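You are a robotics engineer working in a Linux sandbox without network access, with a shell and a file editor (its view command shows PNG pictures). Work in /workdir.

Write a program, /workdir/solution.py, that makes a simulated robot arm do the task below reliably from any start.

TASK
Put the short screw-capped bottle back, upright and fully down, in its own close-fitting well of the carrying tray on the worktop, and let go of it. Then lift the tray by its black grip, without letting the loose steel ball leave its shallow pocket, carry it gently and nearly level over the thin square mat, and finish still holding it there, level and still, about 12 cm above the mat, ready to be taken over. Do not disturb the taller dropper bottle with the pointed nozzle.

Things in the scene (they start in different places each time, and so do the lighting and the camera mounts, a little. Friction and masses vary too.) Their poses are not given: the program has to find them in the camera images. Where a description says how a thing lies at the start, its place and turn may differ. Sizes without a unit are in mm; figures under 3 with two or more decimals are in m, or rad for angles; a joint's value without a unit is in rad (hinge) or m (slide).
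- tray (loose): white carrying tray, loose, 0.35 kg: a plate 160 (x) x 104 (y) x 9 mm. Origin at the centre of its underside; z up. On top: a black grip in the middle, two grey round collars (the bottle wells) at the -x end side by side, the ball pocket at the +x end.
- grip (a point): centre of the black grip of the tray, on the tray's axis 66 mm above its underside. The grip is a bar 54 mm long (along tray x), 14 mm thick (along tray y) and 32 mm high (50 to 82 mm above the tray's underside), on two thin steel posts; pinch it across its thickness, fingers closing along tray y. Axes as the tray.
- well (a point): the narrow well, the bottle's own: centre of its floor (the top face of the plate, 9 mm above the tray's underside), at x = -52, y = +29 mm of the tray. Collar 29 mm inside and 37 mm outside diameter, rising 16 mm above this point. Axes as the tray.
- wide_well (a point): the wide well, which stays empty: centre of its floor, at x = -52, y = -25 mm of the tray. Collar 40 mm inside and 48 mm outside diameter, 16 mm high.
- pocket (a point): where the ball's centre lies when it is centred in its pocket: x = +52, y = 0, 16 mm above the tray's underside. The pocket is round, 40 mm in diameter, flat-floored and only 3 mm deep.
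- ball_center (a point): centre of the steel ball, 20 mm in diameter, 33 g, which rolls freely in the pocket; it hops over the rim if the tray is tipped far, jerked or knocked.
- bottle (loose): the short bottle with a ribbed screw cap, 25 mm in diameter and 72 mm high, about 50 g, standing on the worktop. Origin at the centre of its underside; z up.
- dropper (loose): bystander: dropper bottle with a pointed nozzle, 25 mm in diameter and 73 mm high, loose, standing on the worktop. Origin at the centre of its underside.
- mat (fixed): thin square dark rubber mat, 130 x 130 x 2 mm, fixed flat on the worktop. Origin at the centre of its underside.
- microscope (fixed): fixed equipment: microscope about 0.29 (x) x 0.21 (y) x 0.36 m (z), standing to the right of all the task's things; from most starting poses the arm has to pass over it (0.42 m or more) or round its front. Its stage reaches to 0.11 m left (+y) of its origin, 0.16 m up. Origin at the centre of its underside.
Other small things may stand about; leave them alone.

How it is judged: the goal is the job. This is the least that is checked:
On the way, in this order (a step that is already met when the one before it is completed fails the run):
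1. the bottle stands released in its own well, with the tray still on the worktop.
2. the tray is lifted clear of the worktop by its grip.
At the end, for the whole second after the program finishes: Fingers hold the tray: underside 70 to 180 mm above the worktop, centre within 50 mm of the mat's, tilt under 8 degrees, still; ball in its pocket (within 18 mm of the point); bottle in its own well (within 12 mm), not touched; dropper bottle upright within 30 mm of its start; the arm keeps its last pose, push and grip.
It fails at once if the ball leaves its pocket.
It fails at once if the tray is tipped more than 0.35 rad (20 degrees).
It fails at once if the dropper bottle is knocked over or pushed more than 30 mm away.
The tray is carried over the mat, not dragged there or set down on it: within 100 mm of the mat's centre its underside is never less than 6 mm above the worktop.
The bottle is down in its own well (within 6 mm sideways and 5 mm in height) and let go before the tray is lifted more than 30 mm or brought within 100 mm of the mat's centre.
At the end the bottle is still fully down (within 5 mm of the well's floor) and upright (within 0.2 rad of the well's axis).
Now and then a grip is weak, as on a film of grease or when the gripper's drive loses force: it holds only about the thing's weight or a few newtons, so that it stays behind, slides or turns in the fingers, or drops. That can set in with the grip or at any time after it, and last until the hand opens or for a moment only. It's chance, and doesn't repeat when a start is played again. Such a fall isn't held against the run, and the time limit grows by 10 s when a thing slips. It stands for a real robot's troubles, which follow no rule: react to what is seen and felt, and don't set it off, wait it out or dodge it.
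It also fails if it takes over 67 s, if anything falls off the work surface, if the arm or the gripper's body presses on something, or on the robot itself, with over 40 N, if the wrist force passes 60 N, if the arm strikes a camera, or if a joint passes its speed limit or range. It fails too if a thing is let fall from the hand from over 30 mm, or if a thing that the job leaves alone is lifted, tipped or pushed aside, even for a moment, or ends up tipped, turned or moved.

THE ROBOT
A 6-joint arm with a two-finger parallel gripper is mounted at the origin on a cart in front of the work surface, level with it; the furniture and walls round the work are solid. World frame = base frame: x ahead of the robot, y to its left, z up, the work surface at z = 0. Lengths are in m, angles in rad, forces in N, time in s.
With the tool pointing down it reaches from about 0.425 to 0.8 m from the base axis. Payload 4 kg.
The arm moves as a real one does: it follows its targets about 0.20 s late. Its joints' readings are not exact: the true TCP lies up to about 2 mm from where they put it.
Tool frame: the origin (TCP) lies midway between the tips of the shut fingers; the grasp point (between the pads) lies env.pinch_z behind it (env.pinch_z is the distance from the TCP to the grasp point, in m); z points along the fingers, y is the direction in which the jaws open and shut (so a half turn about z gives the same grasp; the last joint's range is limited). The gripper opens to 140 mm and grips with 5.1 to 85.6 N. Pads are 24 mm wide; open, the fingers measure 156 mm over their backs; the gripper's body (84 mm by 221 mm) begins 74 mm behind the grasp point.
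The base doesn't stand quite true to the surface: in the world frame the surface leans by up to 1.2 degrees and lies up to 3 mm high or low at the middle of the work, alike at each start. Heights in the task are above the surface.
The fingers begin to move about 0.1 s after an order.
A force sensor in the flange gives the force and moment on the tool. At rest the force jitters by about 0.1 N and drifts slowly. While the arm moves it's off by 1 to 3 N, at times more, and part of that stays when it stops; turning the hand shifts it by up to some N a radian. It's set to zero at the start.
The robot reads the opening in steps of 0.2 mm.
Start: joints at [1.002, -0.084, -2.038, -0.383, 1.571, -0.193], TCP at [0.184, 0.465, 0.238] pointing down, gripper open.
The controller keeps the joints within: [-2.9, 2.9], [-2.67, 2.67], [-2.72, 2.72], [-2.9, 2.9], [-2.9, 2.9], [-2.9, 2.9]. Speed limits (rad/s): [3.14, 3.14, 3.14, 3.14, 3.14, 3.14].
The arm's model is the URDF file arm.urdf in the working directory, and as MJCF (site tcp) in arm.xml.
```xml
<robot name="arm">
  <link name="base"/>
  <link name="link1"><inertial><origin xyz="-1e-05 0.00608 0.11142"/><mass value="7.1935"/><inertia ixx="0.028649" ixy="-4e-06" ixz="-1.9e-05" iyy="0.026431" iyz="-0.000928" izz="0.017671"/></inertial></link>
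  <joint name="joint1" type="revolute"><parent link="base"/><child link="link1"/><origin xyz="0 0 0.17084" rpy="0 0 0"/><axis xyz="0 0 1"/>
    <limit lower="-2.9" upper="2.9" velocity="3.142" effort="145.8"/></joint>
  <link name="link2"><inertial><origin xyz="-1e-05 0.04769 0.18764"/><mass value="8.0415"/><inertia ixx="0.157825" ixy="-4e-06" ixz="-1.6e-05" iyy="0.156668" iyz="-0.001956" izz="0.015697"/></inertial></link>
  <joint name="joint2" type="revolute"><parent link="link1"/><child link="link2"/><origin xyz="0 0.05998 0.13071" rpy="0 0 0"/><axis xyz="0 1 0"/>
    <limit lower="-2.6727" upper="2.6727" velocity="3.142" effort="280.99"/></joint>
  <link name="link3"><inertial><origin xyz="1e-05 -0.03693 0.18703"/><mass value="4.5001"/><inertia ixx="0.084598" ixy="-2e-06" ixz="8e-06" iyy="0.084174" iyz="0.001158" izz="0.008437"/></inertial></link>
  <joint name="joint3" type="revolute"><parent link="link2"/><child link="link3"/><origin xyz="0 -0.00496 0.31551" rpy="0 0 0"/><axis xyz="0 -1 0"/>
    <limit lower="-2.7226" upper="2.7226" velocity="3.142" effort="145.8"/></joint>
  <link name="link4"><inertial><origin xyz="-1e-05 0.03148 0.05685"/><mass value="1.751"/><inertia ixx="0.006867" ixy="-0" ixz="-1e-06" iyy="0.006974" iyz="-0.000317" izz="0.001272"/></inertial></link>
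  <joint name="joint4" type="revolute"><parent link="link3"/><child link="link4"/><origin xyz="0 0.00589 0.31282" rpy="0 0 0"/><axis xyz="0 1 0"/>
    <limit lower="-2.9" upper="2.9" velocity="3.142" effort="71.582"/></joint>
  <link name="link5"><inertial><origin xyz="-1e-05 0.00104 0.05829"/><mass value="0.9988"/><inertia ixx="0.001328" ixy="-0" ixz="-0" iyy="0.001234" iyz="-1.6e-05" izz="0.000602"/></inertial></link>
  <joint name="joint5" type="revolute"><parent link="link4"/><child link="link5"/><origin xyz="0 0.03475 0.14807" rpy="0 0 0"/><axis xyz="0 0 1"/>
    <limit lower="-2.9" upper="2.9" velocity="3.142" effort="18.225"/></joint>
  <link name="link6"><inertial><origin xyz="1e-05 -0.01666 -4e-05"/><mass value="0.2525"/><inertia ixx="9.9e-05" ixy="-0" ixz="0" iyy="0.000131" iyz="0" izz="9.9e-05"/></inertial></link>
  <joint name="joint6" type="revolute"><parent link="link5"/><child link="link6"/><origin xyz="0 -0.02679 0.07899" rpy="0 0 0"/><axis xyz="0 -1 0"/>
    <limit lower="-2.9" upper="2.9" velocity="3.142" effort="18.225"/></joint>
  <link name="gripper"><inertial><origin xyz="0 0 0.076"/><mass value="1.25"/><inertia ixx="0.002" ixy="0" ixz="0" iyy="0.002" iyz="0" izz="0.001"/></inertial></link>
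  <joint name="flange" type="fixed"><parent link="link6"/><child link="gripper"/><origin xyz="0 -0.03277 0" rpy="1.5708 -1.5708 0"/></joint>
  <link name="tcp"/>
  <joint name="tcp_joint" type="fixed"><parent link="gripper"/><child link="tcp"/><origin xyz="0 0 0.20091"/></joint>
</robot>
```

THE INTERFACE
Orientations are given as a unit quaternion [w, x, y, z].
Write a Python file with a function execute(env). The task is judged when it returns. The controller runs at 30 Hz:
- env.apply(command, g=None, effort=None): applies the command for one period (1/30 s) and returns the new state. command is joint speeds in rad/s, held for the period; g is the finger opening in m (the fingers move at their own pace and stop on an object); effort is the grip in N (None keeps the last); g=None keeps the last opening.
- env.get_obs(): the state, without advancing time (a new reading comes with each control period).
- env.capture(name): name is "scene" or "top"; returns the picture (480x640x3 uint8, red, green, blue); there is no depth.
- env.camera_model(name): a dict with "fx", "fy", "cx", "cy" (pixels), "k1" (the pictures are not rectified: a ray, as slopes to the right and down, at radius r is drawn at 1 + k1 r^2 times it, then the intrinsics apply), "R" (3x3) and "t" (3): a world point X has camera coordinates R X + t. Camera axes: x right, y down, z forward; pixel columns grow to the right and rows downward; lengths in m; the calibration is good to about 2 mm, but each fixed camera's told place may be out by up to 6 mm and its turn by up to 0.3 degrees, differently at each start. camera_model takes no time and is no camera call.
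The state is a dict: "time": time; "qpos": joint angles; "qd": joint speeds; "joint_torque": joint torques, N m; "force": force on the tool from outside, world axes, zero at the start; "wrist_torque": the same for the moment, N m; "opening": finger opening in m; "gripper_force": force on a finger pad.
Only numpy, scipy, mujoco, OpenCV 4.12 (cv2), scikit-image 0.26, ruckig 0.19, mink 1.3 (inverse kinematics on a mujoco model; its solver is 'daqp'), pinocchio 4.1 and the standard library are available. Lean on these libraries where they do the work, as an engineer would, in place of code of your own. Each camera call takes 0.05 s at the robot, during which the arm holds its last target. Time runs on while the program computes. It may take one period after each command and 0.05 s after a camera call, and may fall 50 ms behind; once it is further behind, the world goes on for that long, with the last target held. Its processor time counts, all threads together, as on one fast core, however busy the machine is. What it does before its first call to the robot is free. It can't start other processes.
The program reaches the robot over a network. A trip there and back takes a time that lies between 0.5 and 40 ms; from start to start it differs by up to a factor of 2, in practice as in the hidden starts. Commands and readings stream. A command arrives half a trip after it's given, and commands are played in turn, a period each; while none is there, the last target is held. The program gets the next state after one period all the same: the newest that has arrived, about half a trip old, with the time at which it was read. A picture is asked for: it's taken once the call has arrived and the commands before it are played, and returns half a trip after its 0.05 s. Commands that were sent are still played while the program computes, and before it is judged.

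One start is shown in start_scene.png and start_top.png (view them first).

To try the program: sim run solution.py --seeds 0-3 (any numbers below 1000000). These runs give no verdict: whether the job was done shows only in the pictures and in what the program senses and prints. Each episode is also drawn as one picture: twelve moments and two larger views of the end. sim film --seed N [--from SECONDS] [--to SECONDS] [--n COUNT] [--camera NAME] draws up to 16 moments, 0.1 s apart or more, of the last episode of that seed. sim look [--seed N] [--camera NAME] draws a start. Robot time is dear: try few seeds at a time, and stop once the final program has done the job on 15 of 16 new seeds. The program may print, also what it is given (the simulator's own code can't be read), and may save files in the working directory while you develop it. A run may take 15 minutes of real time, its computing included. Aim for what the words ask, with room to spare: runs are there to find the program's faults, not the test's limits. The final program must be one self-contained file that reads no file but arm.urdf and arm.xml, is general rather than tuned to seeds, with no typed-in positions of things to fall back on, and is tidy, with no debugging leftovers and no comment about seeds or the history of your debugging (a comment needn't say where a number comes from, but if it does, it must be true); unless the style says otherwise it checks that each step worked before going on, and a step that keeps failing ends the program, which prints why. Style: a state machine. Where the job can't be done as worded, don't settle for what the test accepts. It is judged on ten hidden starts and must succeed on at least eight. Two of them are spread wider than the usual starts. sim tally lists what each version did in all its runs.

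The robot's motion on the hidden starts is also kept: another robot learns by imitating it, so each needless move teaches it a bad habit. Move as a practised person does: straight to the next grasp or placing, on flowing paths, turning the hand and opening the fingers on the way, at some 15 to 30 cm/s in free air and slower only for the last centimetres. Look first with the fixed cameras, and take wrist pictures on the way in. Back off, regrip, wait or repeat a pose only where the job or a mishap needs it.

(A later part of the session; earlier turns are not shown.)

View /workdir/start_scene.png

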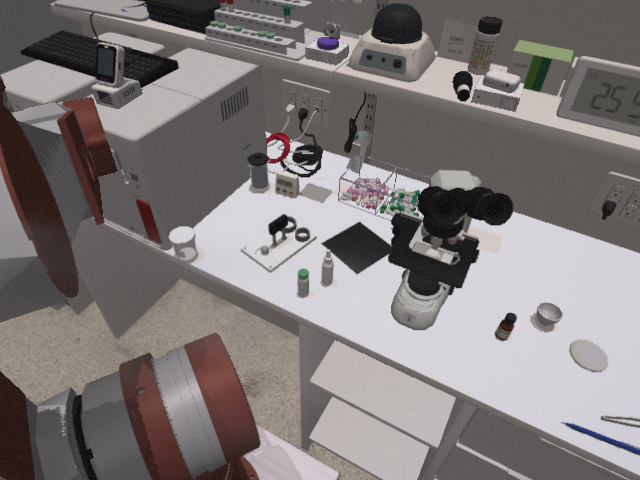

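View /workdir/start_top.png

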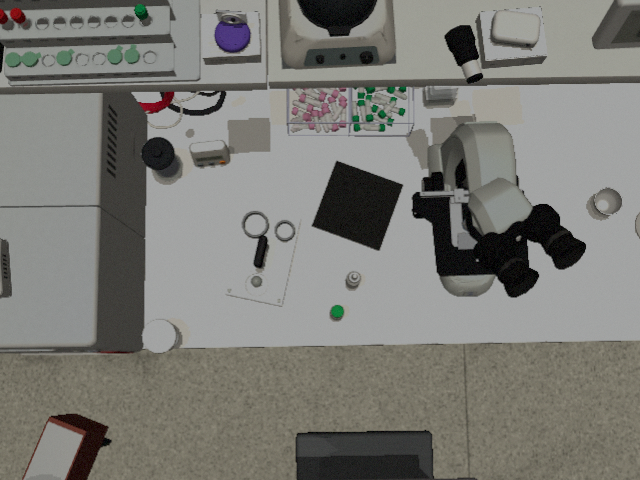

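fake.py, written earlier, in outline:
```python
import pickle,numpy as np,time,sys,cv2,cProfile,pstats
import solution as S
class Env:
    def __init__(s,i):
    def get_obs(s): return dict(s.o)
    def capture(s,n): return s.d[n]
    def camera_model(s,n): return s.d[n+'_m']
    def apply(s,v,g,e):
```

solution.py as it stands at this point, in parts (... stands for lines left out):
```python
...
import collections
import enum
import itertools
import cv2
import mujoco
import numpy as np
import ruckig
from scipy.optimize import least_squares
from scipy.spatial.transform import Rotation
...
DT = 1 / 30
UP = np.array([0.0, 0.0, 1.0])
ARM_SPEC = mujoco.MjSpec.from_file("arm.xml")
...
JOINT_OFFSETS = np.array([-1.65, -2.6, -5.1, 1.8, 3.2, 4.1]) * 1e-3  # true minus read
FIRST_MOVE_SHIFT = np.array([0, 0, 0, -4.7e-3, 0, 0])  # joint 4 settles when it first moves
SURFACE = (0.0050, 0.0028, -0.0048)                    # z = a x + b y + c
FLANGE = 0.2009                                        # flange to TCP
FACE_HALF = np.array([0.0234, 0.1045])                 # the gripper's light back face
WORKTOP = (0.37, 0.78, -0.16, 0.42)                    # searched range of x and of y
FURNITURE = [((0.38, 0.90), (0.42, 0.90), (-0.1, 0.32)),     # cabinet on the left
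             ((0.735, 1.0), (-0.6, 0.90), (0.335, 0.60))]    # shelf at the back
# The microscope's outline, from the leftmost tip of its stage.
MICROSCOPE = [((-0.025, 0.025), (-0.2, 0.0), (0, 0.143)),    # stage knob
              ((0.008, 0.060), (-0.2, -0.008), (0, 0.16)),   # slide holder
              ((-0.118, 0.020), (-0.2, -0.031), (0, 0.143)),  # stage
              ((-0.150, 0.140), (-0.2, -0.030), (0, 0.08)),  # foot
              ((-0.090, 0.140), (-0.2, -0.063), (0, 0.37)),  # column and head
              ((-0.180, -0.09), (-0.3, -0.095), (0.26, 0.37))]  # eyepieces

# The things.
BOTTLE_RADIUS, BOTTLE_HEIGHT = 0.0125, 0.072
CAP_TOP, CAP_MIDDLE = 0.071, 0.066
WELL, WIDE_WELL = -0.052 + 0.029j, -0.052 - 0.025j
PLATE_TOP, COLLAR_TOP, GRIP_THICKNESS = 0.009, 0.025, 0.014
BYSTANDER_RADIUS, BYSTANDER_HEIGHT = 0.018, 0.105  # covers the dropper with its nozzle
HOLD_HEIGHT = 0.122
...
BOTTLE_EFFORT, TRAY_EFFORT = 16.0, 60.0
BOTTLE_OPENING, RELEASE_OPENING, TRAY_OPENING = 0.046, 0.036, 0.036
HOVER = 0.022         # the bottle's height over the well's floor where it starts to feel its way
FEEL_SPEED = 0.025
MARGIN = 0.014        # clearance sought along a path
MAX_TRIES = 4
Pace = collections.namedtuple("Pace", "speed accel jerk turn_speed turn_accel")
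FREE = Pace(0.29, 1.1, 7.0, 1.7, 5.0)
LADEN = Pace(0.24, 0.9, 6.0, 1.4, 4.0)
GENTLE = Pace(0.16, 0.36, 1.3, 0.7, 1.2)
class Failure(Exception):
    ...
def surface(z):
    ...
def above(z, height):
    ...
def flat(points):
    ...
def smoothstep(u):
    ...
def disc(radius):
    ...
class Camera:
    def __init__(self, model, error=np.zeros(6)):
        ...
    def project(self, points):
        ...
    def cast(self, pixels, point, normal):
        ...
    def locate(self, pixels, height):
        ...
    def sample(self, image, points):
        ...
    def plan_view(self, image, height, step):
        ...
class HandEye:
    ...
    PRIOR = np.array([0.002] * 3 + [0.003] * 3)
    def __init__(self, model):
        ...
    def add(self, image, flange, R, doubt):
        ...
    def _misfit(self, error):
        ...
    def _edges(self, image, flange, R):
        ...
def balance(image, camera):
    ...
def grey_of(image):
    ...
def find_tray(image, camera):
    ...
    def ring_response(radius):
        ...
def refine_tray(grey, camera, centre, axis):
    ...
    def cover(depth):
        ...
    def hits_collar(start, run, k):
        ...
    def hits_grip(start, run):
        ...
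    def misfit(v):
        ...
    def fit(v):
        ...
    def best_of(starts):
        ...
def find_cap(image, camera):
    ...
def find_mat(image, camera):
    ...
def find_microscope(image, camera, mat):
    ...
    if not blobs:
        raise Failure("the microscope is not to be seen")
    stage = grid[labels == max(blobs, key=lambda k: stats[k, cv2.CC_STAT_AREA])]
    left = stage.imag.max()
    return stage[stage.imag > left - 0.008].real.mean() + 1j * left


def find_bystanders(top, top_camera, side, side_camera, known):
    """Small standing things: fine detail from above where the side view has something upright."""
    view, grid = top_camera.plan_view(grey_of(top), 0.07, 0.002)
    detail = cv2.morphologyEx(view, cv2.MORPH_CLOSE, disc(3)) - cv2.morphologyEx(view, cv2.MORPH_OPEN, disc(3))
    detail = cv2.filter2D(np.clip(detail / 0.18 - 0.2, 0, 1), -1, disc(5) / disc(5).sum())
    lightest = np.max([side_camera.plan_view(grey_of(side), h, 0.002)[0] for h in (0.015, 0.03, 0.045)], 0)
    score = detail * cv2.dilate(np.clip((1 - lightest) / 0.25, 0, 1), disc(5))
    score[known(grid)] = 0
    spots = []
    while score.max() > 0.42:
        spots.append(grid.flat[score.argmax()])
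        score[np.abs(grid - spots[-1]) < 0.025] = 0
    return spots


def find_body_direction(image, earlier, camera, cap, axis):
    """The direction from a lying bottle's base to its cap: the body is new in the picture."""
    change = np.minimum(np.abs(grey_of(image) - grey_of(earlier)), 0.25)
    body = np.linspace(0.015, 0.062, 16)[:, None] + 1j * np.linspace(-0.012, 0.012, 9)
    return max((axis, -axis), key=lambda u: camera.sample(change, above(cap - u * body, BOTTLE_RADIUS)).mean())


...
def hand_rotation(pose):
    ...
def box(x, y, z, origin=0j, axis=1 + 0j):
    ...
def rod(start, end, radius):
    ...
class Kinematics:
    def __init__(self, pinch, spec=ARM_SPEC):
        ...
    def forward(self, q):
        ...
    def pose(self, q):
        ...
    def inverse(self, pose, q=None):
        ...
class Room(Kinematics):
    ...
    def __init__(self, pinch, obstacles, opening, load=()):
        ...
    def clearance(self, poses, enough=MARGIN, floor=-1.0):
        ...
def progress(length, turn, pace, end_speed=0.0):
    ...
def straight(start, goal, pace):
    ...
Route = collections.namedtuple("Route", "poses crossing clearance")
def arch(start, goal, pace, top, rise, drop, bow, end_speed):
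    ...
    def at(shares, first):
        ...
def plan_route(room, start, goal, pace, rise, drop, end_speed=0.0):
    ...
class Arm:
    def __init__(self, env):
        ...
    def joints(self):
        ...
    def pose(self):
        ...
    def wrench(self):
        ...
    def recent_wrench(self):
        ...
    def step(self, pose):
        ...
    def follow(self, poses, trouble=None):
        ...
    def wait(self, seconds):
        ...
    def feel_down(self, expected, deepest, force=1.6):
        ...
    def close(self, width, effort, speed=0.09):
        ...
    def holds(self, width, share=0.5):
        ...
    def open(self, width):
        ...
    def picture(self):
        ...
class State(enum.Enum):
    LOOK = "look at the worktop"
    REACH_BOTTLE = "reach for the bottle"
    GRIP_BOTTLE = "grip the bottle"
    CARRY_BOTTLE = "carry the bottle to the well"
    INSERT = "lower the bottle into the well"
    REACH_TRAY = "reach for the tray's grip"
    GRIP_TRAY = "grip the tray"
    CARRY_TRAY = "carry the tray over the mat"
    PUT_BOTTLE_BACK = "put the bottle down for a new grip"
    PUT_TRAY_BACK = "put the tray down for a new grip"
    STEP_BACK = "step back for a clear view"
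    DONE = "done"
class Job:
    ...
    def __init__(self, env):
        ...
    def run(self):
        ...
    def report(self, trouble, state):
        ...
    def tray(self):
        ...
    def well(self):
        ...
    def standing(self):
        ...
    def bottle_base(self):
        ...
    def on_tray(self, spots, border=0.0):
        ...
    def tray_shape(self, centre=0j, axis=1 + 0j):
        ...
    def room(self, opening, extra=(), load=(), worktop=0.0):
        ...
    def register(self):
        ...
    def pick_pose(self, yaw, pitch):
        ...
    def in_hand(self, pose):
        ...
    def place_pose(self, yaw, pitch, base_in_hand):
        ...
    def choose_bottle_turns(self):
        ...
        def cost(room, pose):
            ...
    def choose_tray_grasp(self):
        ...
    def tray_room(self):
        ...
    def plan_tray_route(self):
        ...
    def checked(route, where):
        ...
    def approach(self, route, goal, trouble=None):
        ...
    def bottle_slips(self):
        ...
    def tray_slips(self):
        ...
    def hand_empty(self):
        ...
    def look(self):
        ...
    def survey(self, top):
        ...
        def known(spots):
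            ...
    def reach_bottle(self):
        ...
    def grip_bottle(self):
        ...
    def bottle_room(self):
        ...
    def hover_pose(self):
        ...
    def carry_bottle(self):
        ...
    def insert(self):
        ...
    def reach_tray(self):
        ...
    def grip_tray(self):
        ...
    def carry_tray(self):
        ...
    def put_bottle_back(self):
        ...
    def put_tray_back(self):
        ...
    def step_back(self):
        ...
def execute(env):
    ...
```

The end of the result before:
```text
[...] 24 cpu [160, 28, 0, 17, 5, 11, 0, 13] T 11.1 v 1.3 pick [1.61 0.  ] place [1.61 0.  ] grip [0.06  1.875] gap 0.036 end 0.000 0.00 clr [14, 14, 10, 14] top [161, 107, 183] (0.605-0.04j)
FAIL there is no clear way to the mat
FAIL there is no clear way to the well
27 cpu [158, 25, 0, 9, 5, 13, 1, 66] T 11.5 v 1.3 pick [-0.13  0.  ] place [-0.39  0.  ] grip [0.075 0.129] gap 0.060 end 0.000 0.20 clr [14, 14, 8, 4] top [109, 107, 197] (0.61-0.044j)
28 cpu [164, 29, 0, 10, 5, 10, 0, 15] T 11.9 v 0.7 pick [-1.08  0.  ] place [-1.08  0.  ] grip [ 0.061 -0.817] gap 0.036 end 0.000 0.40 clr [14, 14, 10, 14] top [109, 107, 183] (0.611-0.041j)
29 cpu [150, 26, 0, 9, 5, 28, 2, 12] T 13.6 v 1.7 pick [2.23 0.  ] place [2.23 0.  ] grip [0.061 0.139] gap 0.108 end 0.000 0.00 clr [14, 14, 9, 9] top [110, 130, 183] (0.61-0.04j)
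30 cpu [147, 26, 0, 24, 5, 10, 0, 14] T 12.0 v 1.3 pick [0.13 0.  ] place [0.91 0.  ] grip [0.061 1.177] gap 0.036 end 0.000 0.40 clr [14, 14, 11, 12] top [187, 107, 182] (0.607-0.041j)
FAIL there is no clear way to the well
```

```bash
cd /workdir; cat > dbg.py <<'E'
from fake import *
import mujoco
np.set_printoptions(precision=3,suppress=True,linewidth=200)
def worst(room,pose):
    q=room.inverse(pose)
    if q is None: return 'noIK'
    n=room.fixed;names='cab shelf knob holder stage foot column eye table'.split()
    parts='link3 drum link4 wrist body bracket f1 f2 load load2'.split()
    r=sorted((mujoco.mj_geomDistance(room.model,room.data,i,j,.05,None),i,j-n) for i in range(n) for j in range(n,room.model.ngeom))[:2]
    return [(round(d*1e3),names[i] if i<9 else ('o',room.model.geom_pos[i]),parts[j]) for d,i,j in r]
pr=S.plan_route;last={}
def plan(room,start,goal,*a):
    r=pr(room,start,goal,*a);last.update(room=room,start=start,goal=goal,r=r);return r
S.plan_route=plan
def explain(i,mod=None):
    last.clear();J,ok=run(i,mod)
    if ok: return
    print(i,'bottle',J.bottle_base(),'well',J.well(),'tray',np.round(J.tray()[0],3),np.angle(J.tray()[1]).round(2),'mat',J.eye.camera.locate(J.mat_pixel,0).round(3))
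    if not last:
        for lean in (0,.55):
          for y in (-1.57,-.8,0,.8,1.57,2.3):
            p=J.pick_pose(y,lean);print('  ',lean,y,worst(J.room(.046),p),worst(J.room(.036),J.place_pose(y,lean,J.in_hand(p))))
        return
    r=last['r'];print('  ',last['start'],last['goal'])
    if r.poses is not None:
        p=min(r.poses[r.crossing],key=lambda p:last['room'].clearance([p]));print('  ',p,worst(last['room'],p))
if __name__=='__main__':
  for i in map(int,sys.argv[1:]): explain(i)
E
OMP_NUM_THREADS=1 python dbg.py 5 12 13 20 22 25 26 31
```

View /workdir/pics/a.png

```text
FAIL there is no room for the hand at the bottle or at the well
5 bottle [ 0.521 -0.051 -0.002] well [0.467 0.143 0.007] tray (0.495+0.091j) -0.58 mat (0.514+0.245j)
   0 -1.57 [(-18, 'holder', 'body'), (-17, 'knob', 'body')] [(50, 'cab', 'link3'), (50, 'cab', 'drum')]
   0 -0.8 [(-17, 'stage', 'body'), (-7, 'foot', 'f1')] [(38, ('o', array([0.424, 0.012, 0.05 ])), 'body'), (50, 'cab', 'link3')]
   0 0 [(-33, 'column', 'body'), (-17, 'stage', 'body')] noIK
   0 0.8 [(-41, 'column', 'body'), (-17, 'knob', 'body')] [(50, 'cab', 'link3'), (50, 'cab', 'drum')]
   0 1.57 [(-18, 'holder', 'body'), (-17, 'stage', 'bracket')] [(50, 'cab', 'link3'), (50, 'cab', 'drum')]
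   0 2.3 [(-17, 'stage', 'body'), (-17, 'stage', 'bracket')] [(40, ('o', array([0.424, 0.012, 0.05 ])), 'body'), (50, 'cab', 'link3')]
   0.55 -1.57 [(-66, 'column', 'body'), (-63, 'eye', 'link4')] [(47, 'table', 'f2'), (47, 'table', 'f1')]
   0.55 -0.8 [(-86, 'column', 'body'), (-85, 'column', 'wrist')] [(7, ('o', array([0.424, 0.012, 0.05 ])), 'body'), (47, 'table', 'f1')]
   0.55 0 [(-55, 'column', 'body'), (-43, 'stage', 'body')] [(0, 'table', 'f1'), (47, 'table', 'f2')]
   0.55 0.8 [(-43, 'holder', 'body'), (-43, 'knob', 'body')] [(47, 'table', 'f2'), (47, 'table', 'f1')]
   0.55 1.57 [(-2, ('o', array([0.424, 0.012, 0.05 ])), 'body'), (7, 'foot', 'f1')] [(0, 'table', 'f1'), (47, 'table', 'f2')]
   0.55 2.3 [(-10, 'foot', 'f2'), (-9, 'stage', 'f2')] [(47, 'table', 'f2'), (47, 'table', 'f1')]
FAIL there is no clear way to the mat
12 bottle [ 0.527  0.036 -0.002] well [0.687 0.117 0.008] tray (0.653+0.069j) -1.68 mat (0.526+0.224j)
   [0.653 0.071 0.061 1.466 0.   ] [0.536 0.224 0.183 1.466 0.   ]
   [0.636 0.081 0.159 1.466 0.   ] [(-13, 'shelf', 'body'), (38, ('o', array([0.752, 0.14 , 0.052])), 'load')]
FAIL there is no clear way to the mat
13 bottle [ 0.435  0.056 -0.002] well [0.611 0.063 0.007] tray (0.657+0.101j) 1.2 mat (0.562+0.233j)
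   [0.656 0.099 0.061 1.197 0.   ] [0.572 0.233 0.183 1.197 0.   ]
   [0.634 0.105 0.159 1.197 0.   ] [(-13, 'shelf', 'body'), (30, ('o', array([0.76 , 0.152, 0.052])), 'load')]
FAIL there is no clear way to the mat
20 bottle [ 0.458 -0.014 -0.003] well [0.56  0.062 0.007] tray (0.599+0.017j) -0.34 mat (0.652+0.173j)
   [ 0.596  0.014  0.074 -0.343  0.   ] [ 0.642  0.173  0.197 -0.343  0.   ]
   [ 0.596  0.014  0.107 -0.343  0.   ] [(-10, 'knob', 'load'), (-10, 'holder', 'load')]
FAIL there is no clear way to the mat
22 bottle [ 0.413  0.191 -0.002] well [0.698 0.096 0.008] tray (0.65+0.062j) -2.01 mat (0.535+0.167j)
   [ 0.65   0.063  0.061 -2.011  0.   ] [ 0.545  0.167  0.182 -2.011  0.   ]
   [ 0.636  0.077  0.162 -2.011  0.   ] [(-14, 'shelf', 'body'), (-3, ('o', array([0.604, 0.126, 0.051])), 'load')]
FAIL there is no clear way to the mat
25 bottle [ 0.462  0.038 -0.002] well [0.543 0.264 0.008] tray (0.491+0.233j) -2.1 mat (0.565+0.011j)
   [0.492 0.235 0.06  1.046 0.   ] [0.579 0.025 0.182 0.046 0.   ]
   [0.494 0.231 0.14  1.027 0.   ] [(-5, ('o', array([0.394, 0.184, 0.05 ])), 'load'), (38, ('o', array([0.454, 0.094, 0.05 ])), 'load')]
FAIL there is no clear way to the well
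26 bottle [ 0.463  0.062 -0.002] well [0.646 0.276 0.008] tray (0.631+0.219j) -1.31 mat (0.535+0.035j)
   [0.463 0.062 0.052 1.046 0.   ] [0.646 0.276 0.084 1.046 0.   ]
   [0.63  0.262 0.15  1.046 0.   ] [(-5, 'shelf', 'body'), (15, ('o', array([0.631, 0.219, 0.041])), 'load')]
FAIL there is no clear way to the well
31 bottle [ 0.472  0.186 -0.002] well [0.644 0.03  0.008] tray (0.585+0.039j) -2.79 mat (0.568+0.209j)
   [0.472 0.186 0.052 1.927 0.   ] [0.644 0.03  0.084 1.927 0.   ]
   [0.625 0.04  0.15  1.927 0.   ] [(-4, 'shelf', 'body'), (14, ('o', array([0.585, 0.039, 0.041])), 'load')]
```

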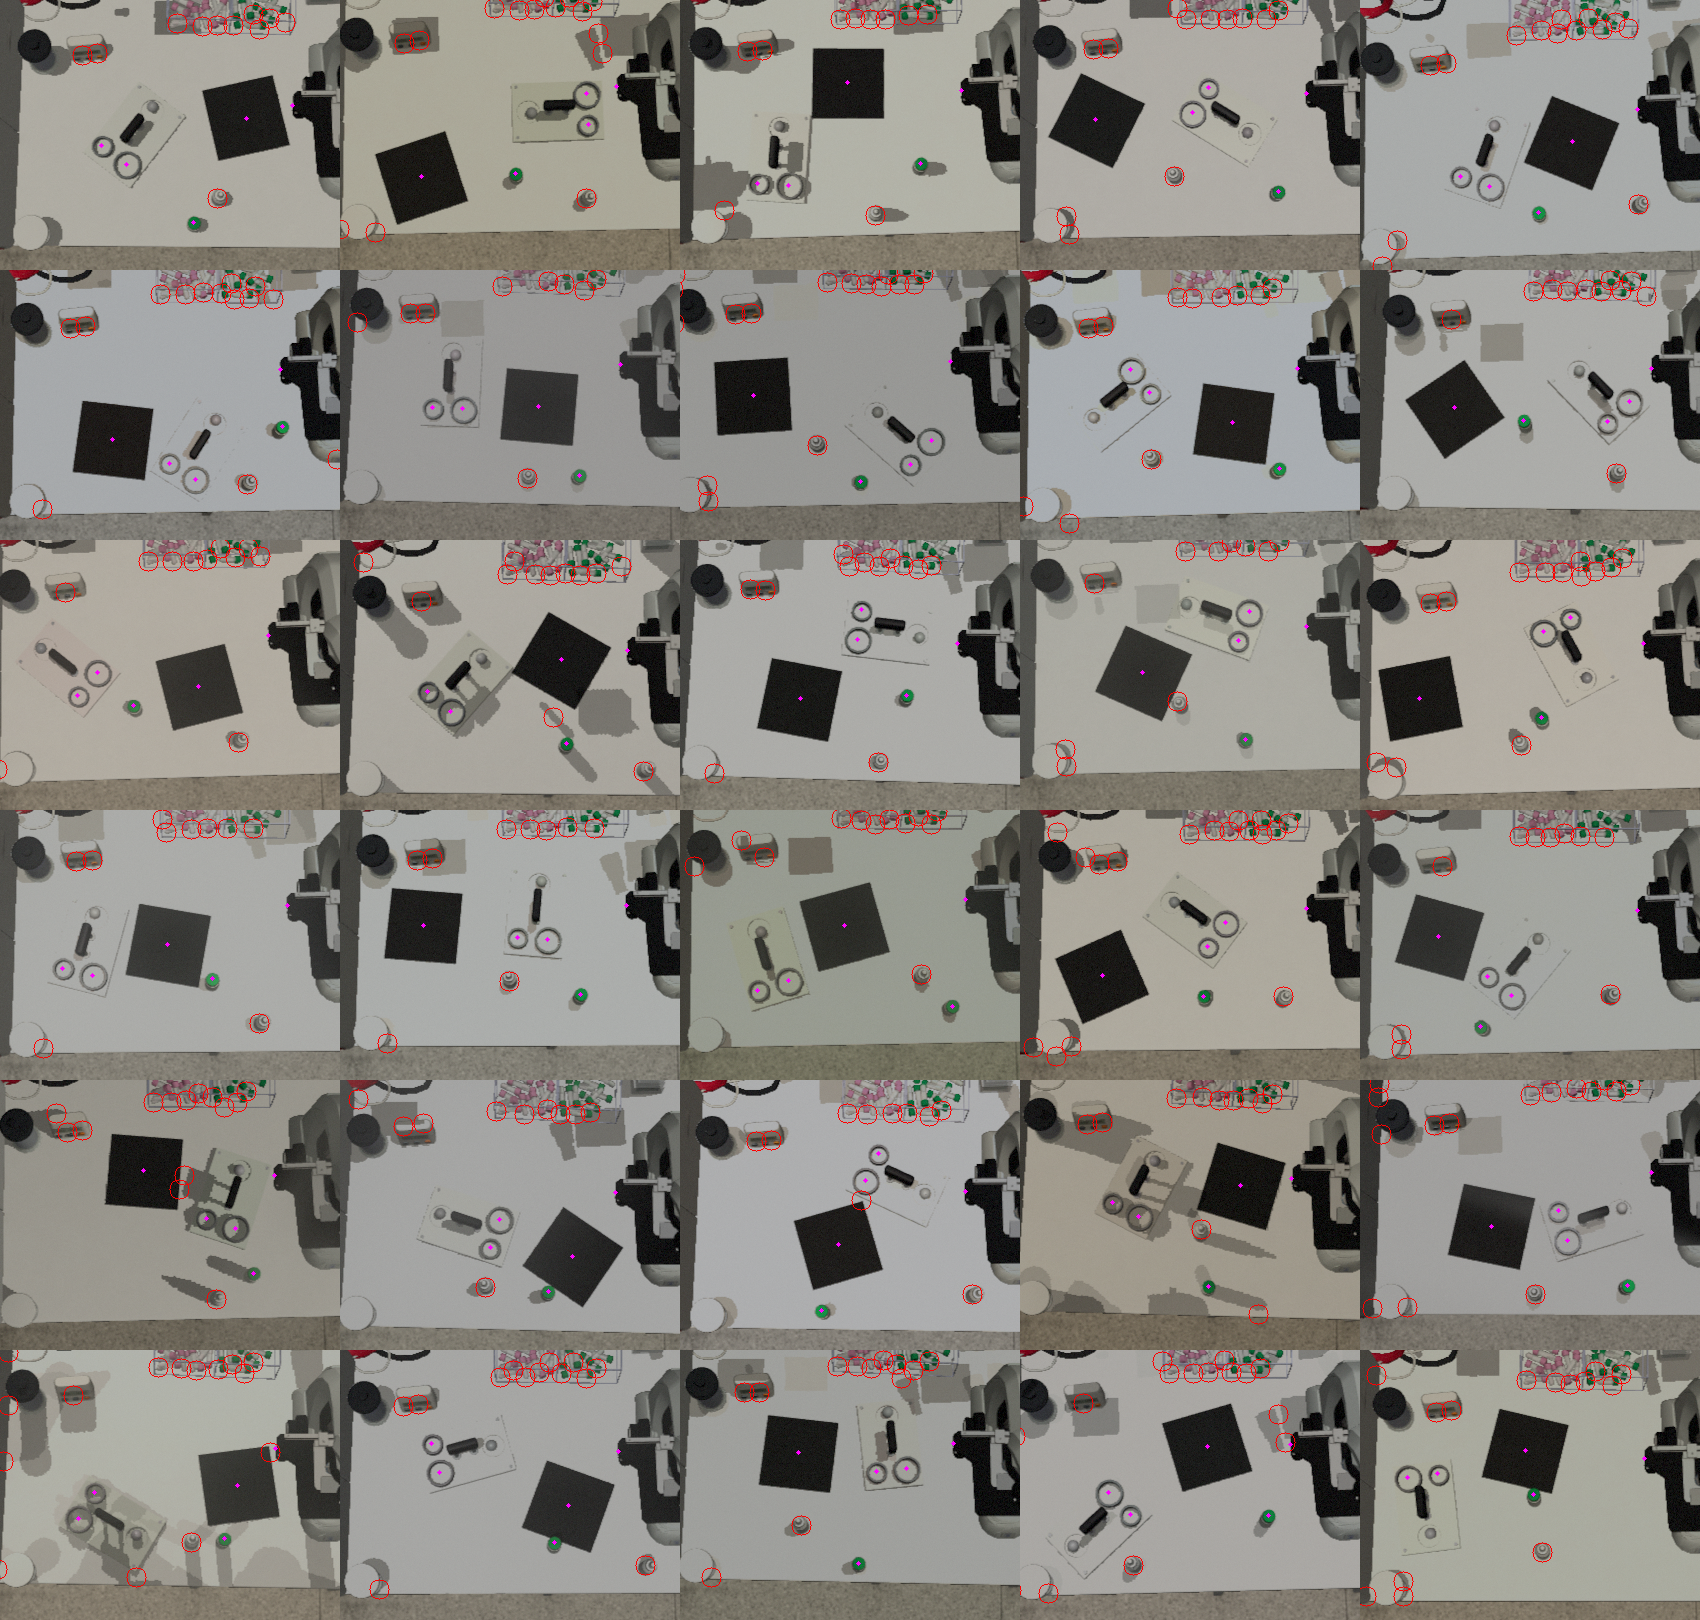

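```bash
cd /workdir; python - <<'E'
import re
s=open('solution.py').read()
def sub(a,b,new):
    global s
    i=s.index(a);j=s.index(b,i);s=s[:i]+new+s[j:]
sub('MICROSCOPE = [','# The things.','''MICROSCOPE = [((-0.025, 0.024), (-0.2, 0.0), (0.06, 0.143)),      # stage knob
              ((0.006, 0.026), (-0.2, -0.008), (0.06, 0.156)),    # slide holder
              ((-0.118, 0.020), (-0.2, -0.031), (0.06, 0.143)),   # stage
              ((0.020, 0.060), (-0.2, -0.018), (0.02, 0.115)),    # focus knob
              ((-0.150, 0.140), (-0.2, -0.034), (0.0, 0.08)),     # foot
              ((-0.090, 0.140), (-0.2, -0.063), (0.0, 0.37)),     # column and head
              ((-0.180, -0.09), (-0.3, -0.095), (0.26, 0.37))]    # eyepieces

''')
sub('def find_bystanders','def find_body_direction','''def find_bystanders(top, top_camera, side, side_camera, known):
    """Small standing things: edges running every way from above, and something upright from the side."""
    view, grid = top_camera.plan_view(grey_of(top), 0.07, 0.002)
    fine = view - cv2.medianBlur(view, 5)
    detail = np.sqrt(np.maximum(cv2.cornerMinEigenVal(np.clip(fine, -0.12, 0.12), 11), 0))
    lightest = np.max([side_camera.plan_view(grey_of(side), h, 0.002)[0] for h in (0.015, 0.03, 0.045)], 0)
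    score = cv2.blur(detail, (3, 3)) * cv2.dilate(np.clip((1 - lightest) / 0.25, 0, 1), disc(5))
    score[known(grid)] = 0
    spots = []
    while score.max() > 0.006:
        spots.append(grid.flat[score.argmax()]); DBG.append(score.max())
        score[np.abs(grid - spots[-1]) < 0.025] = 0
    return spots


DBG=[]
''')
open('solution.py','w').write(s)
E
cat > t14.py <<'E'
from fake import *
ims=[]
for i in range(32):
    env=Env(i);J=S.Job(env);S.DBG.clear();J.look();im=J.env.d['top'][...,::-1].copy()
    for p,v in zip(J.bystander_pixels,S.DBG): p=tuple(int(a) for a in p);cv2.circle(im,p,10,(0,0,255));cv2.putText(im,'%d'%(v*1e3),(p[0]+10,p[1]),0,.4,(255,0,0))
    ims.append(im[110:380,130:470])
cv2.imwrite('pics/a.png',np.vstack([np.hstack(ims[i:i+5]) for i in range(0,30,5)]))
E
python t14.py
```

View /workdir/pics/a.png

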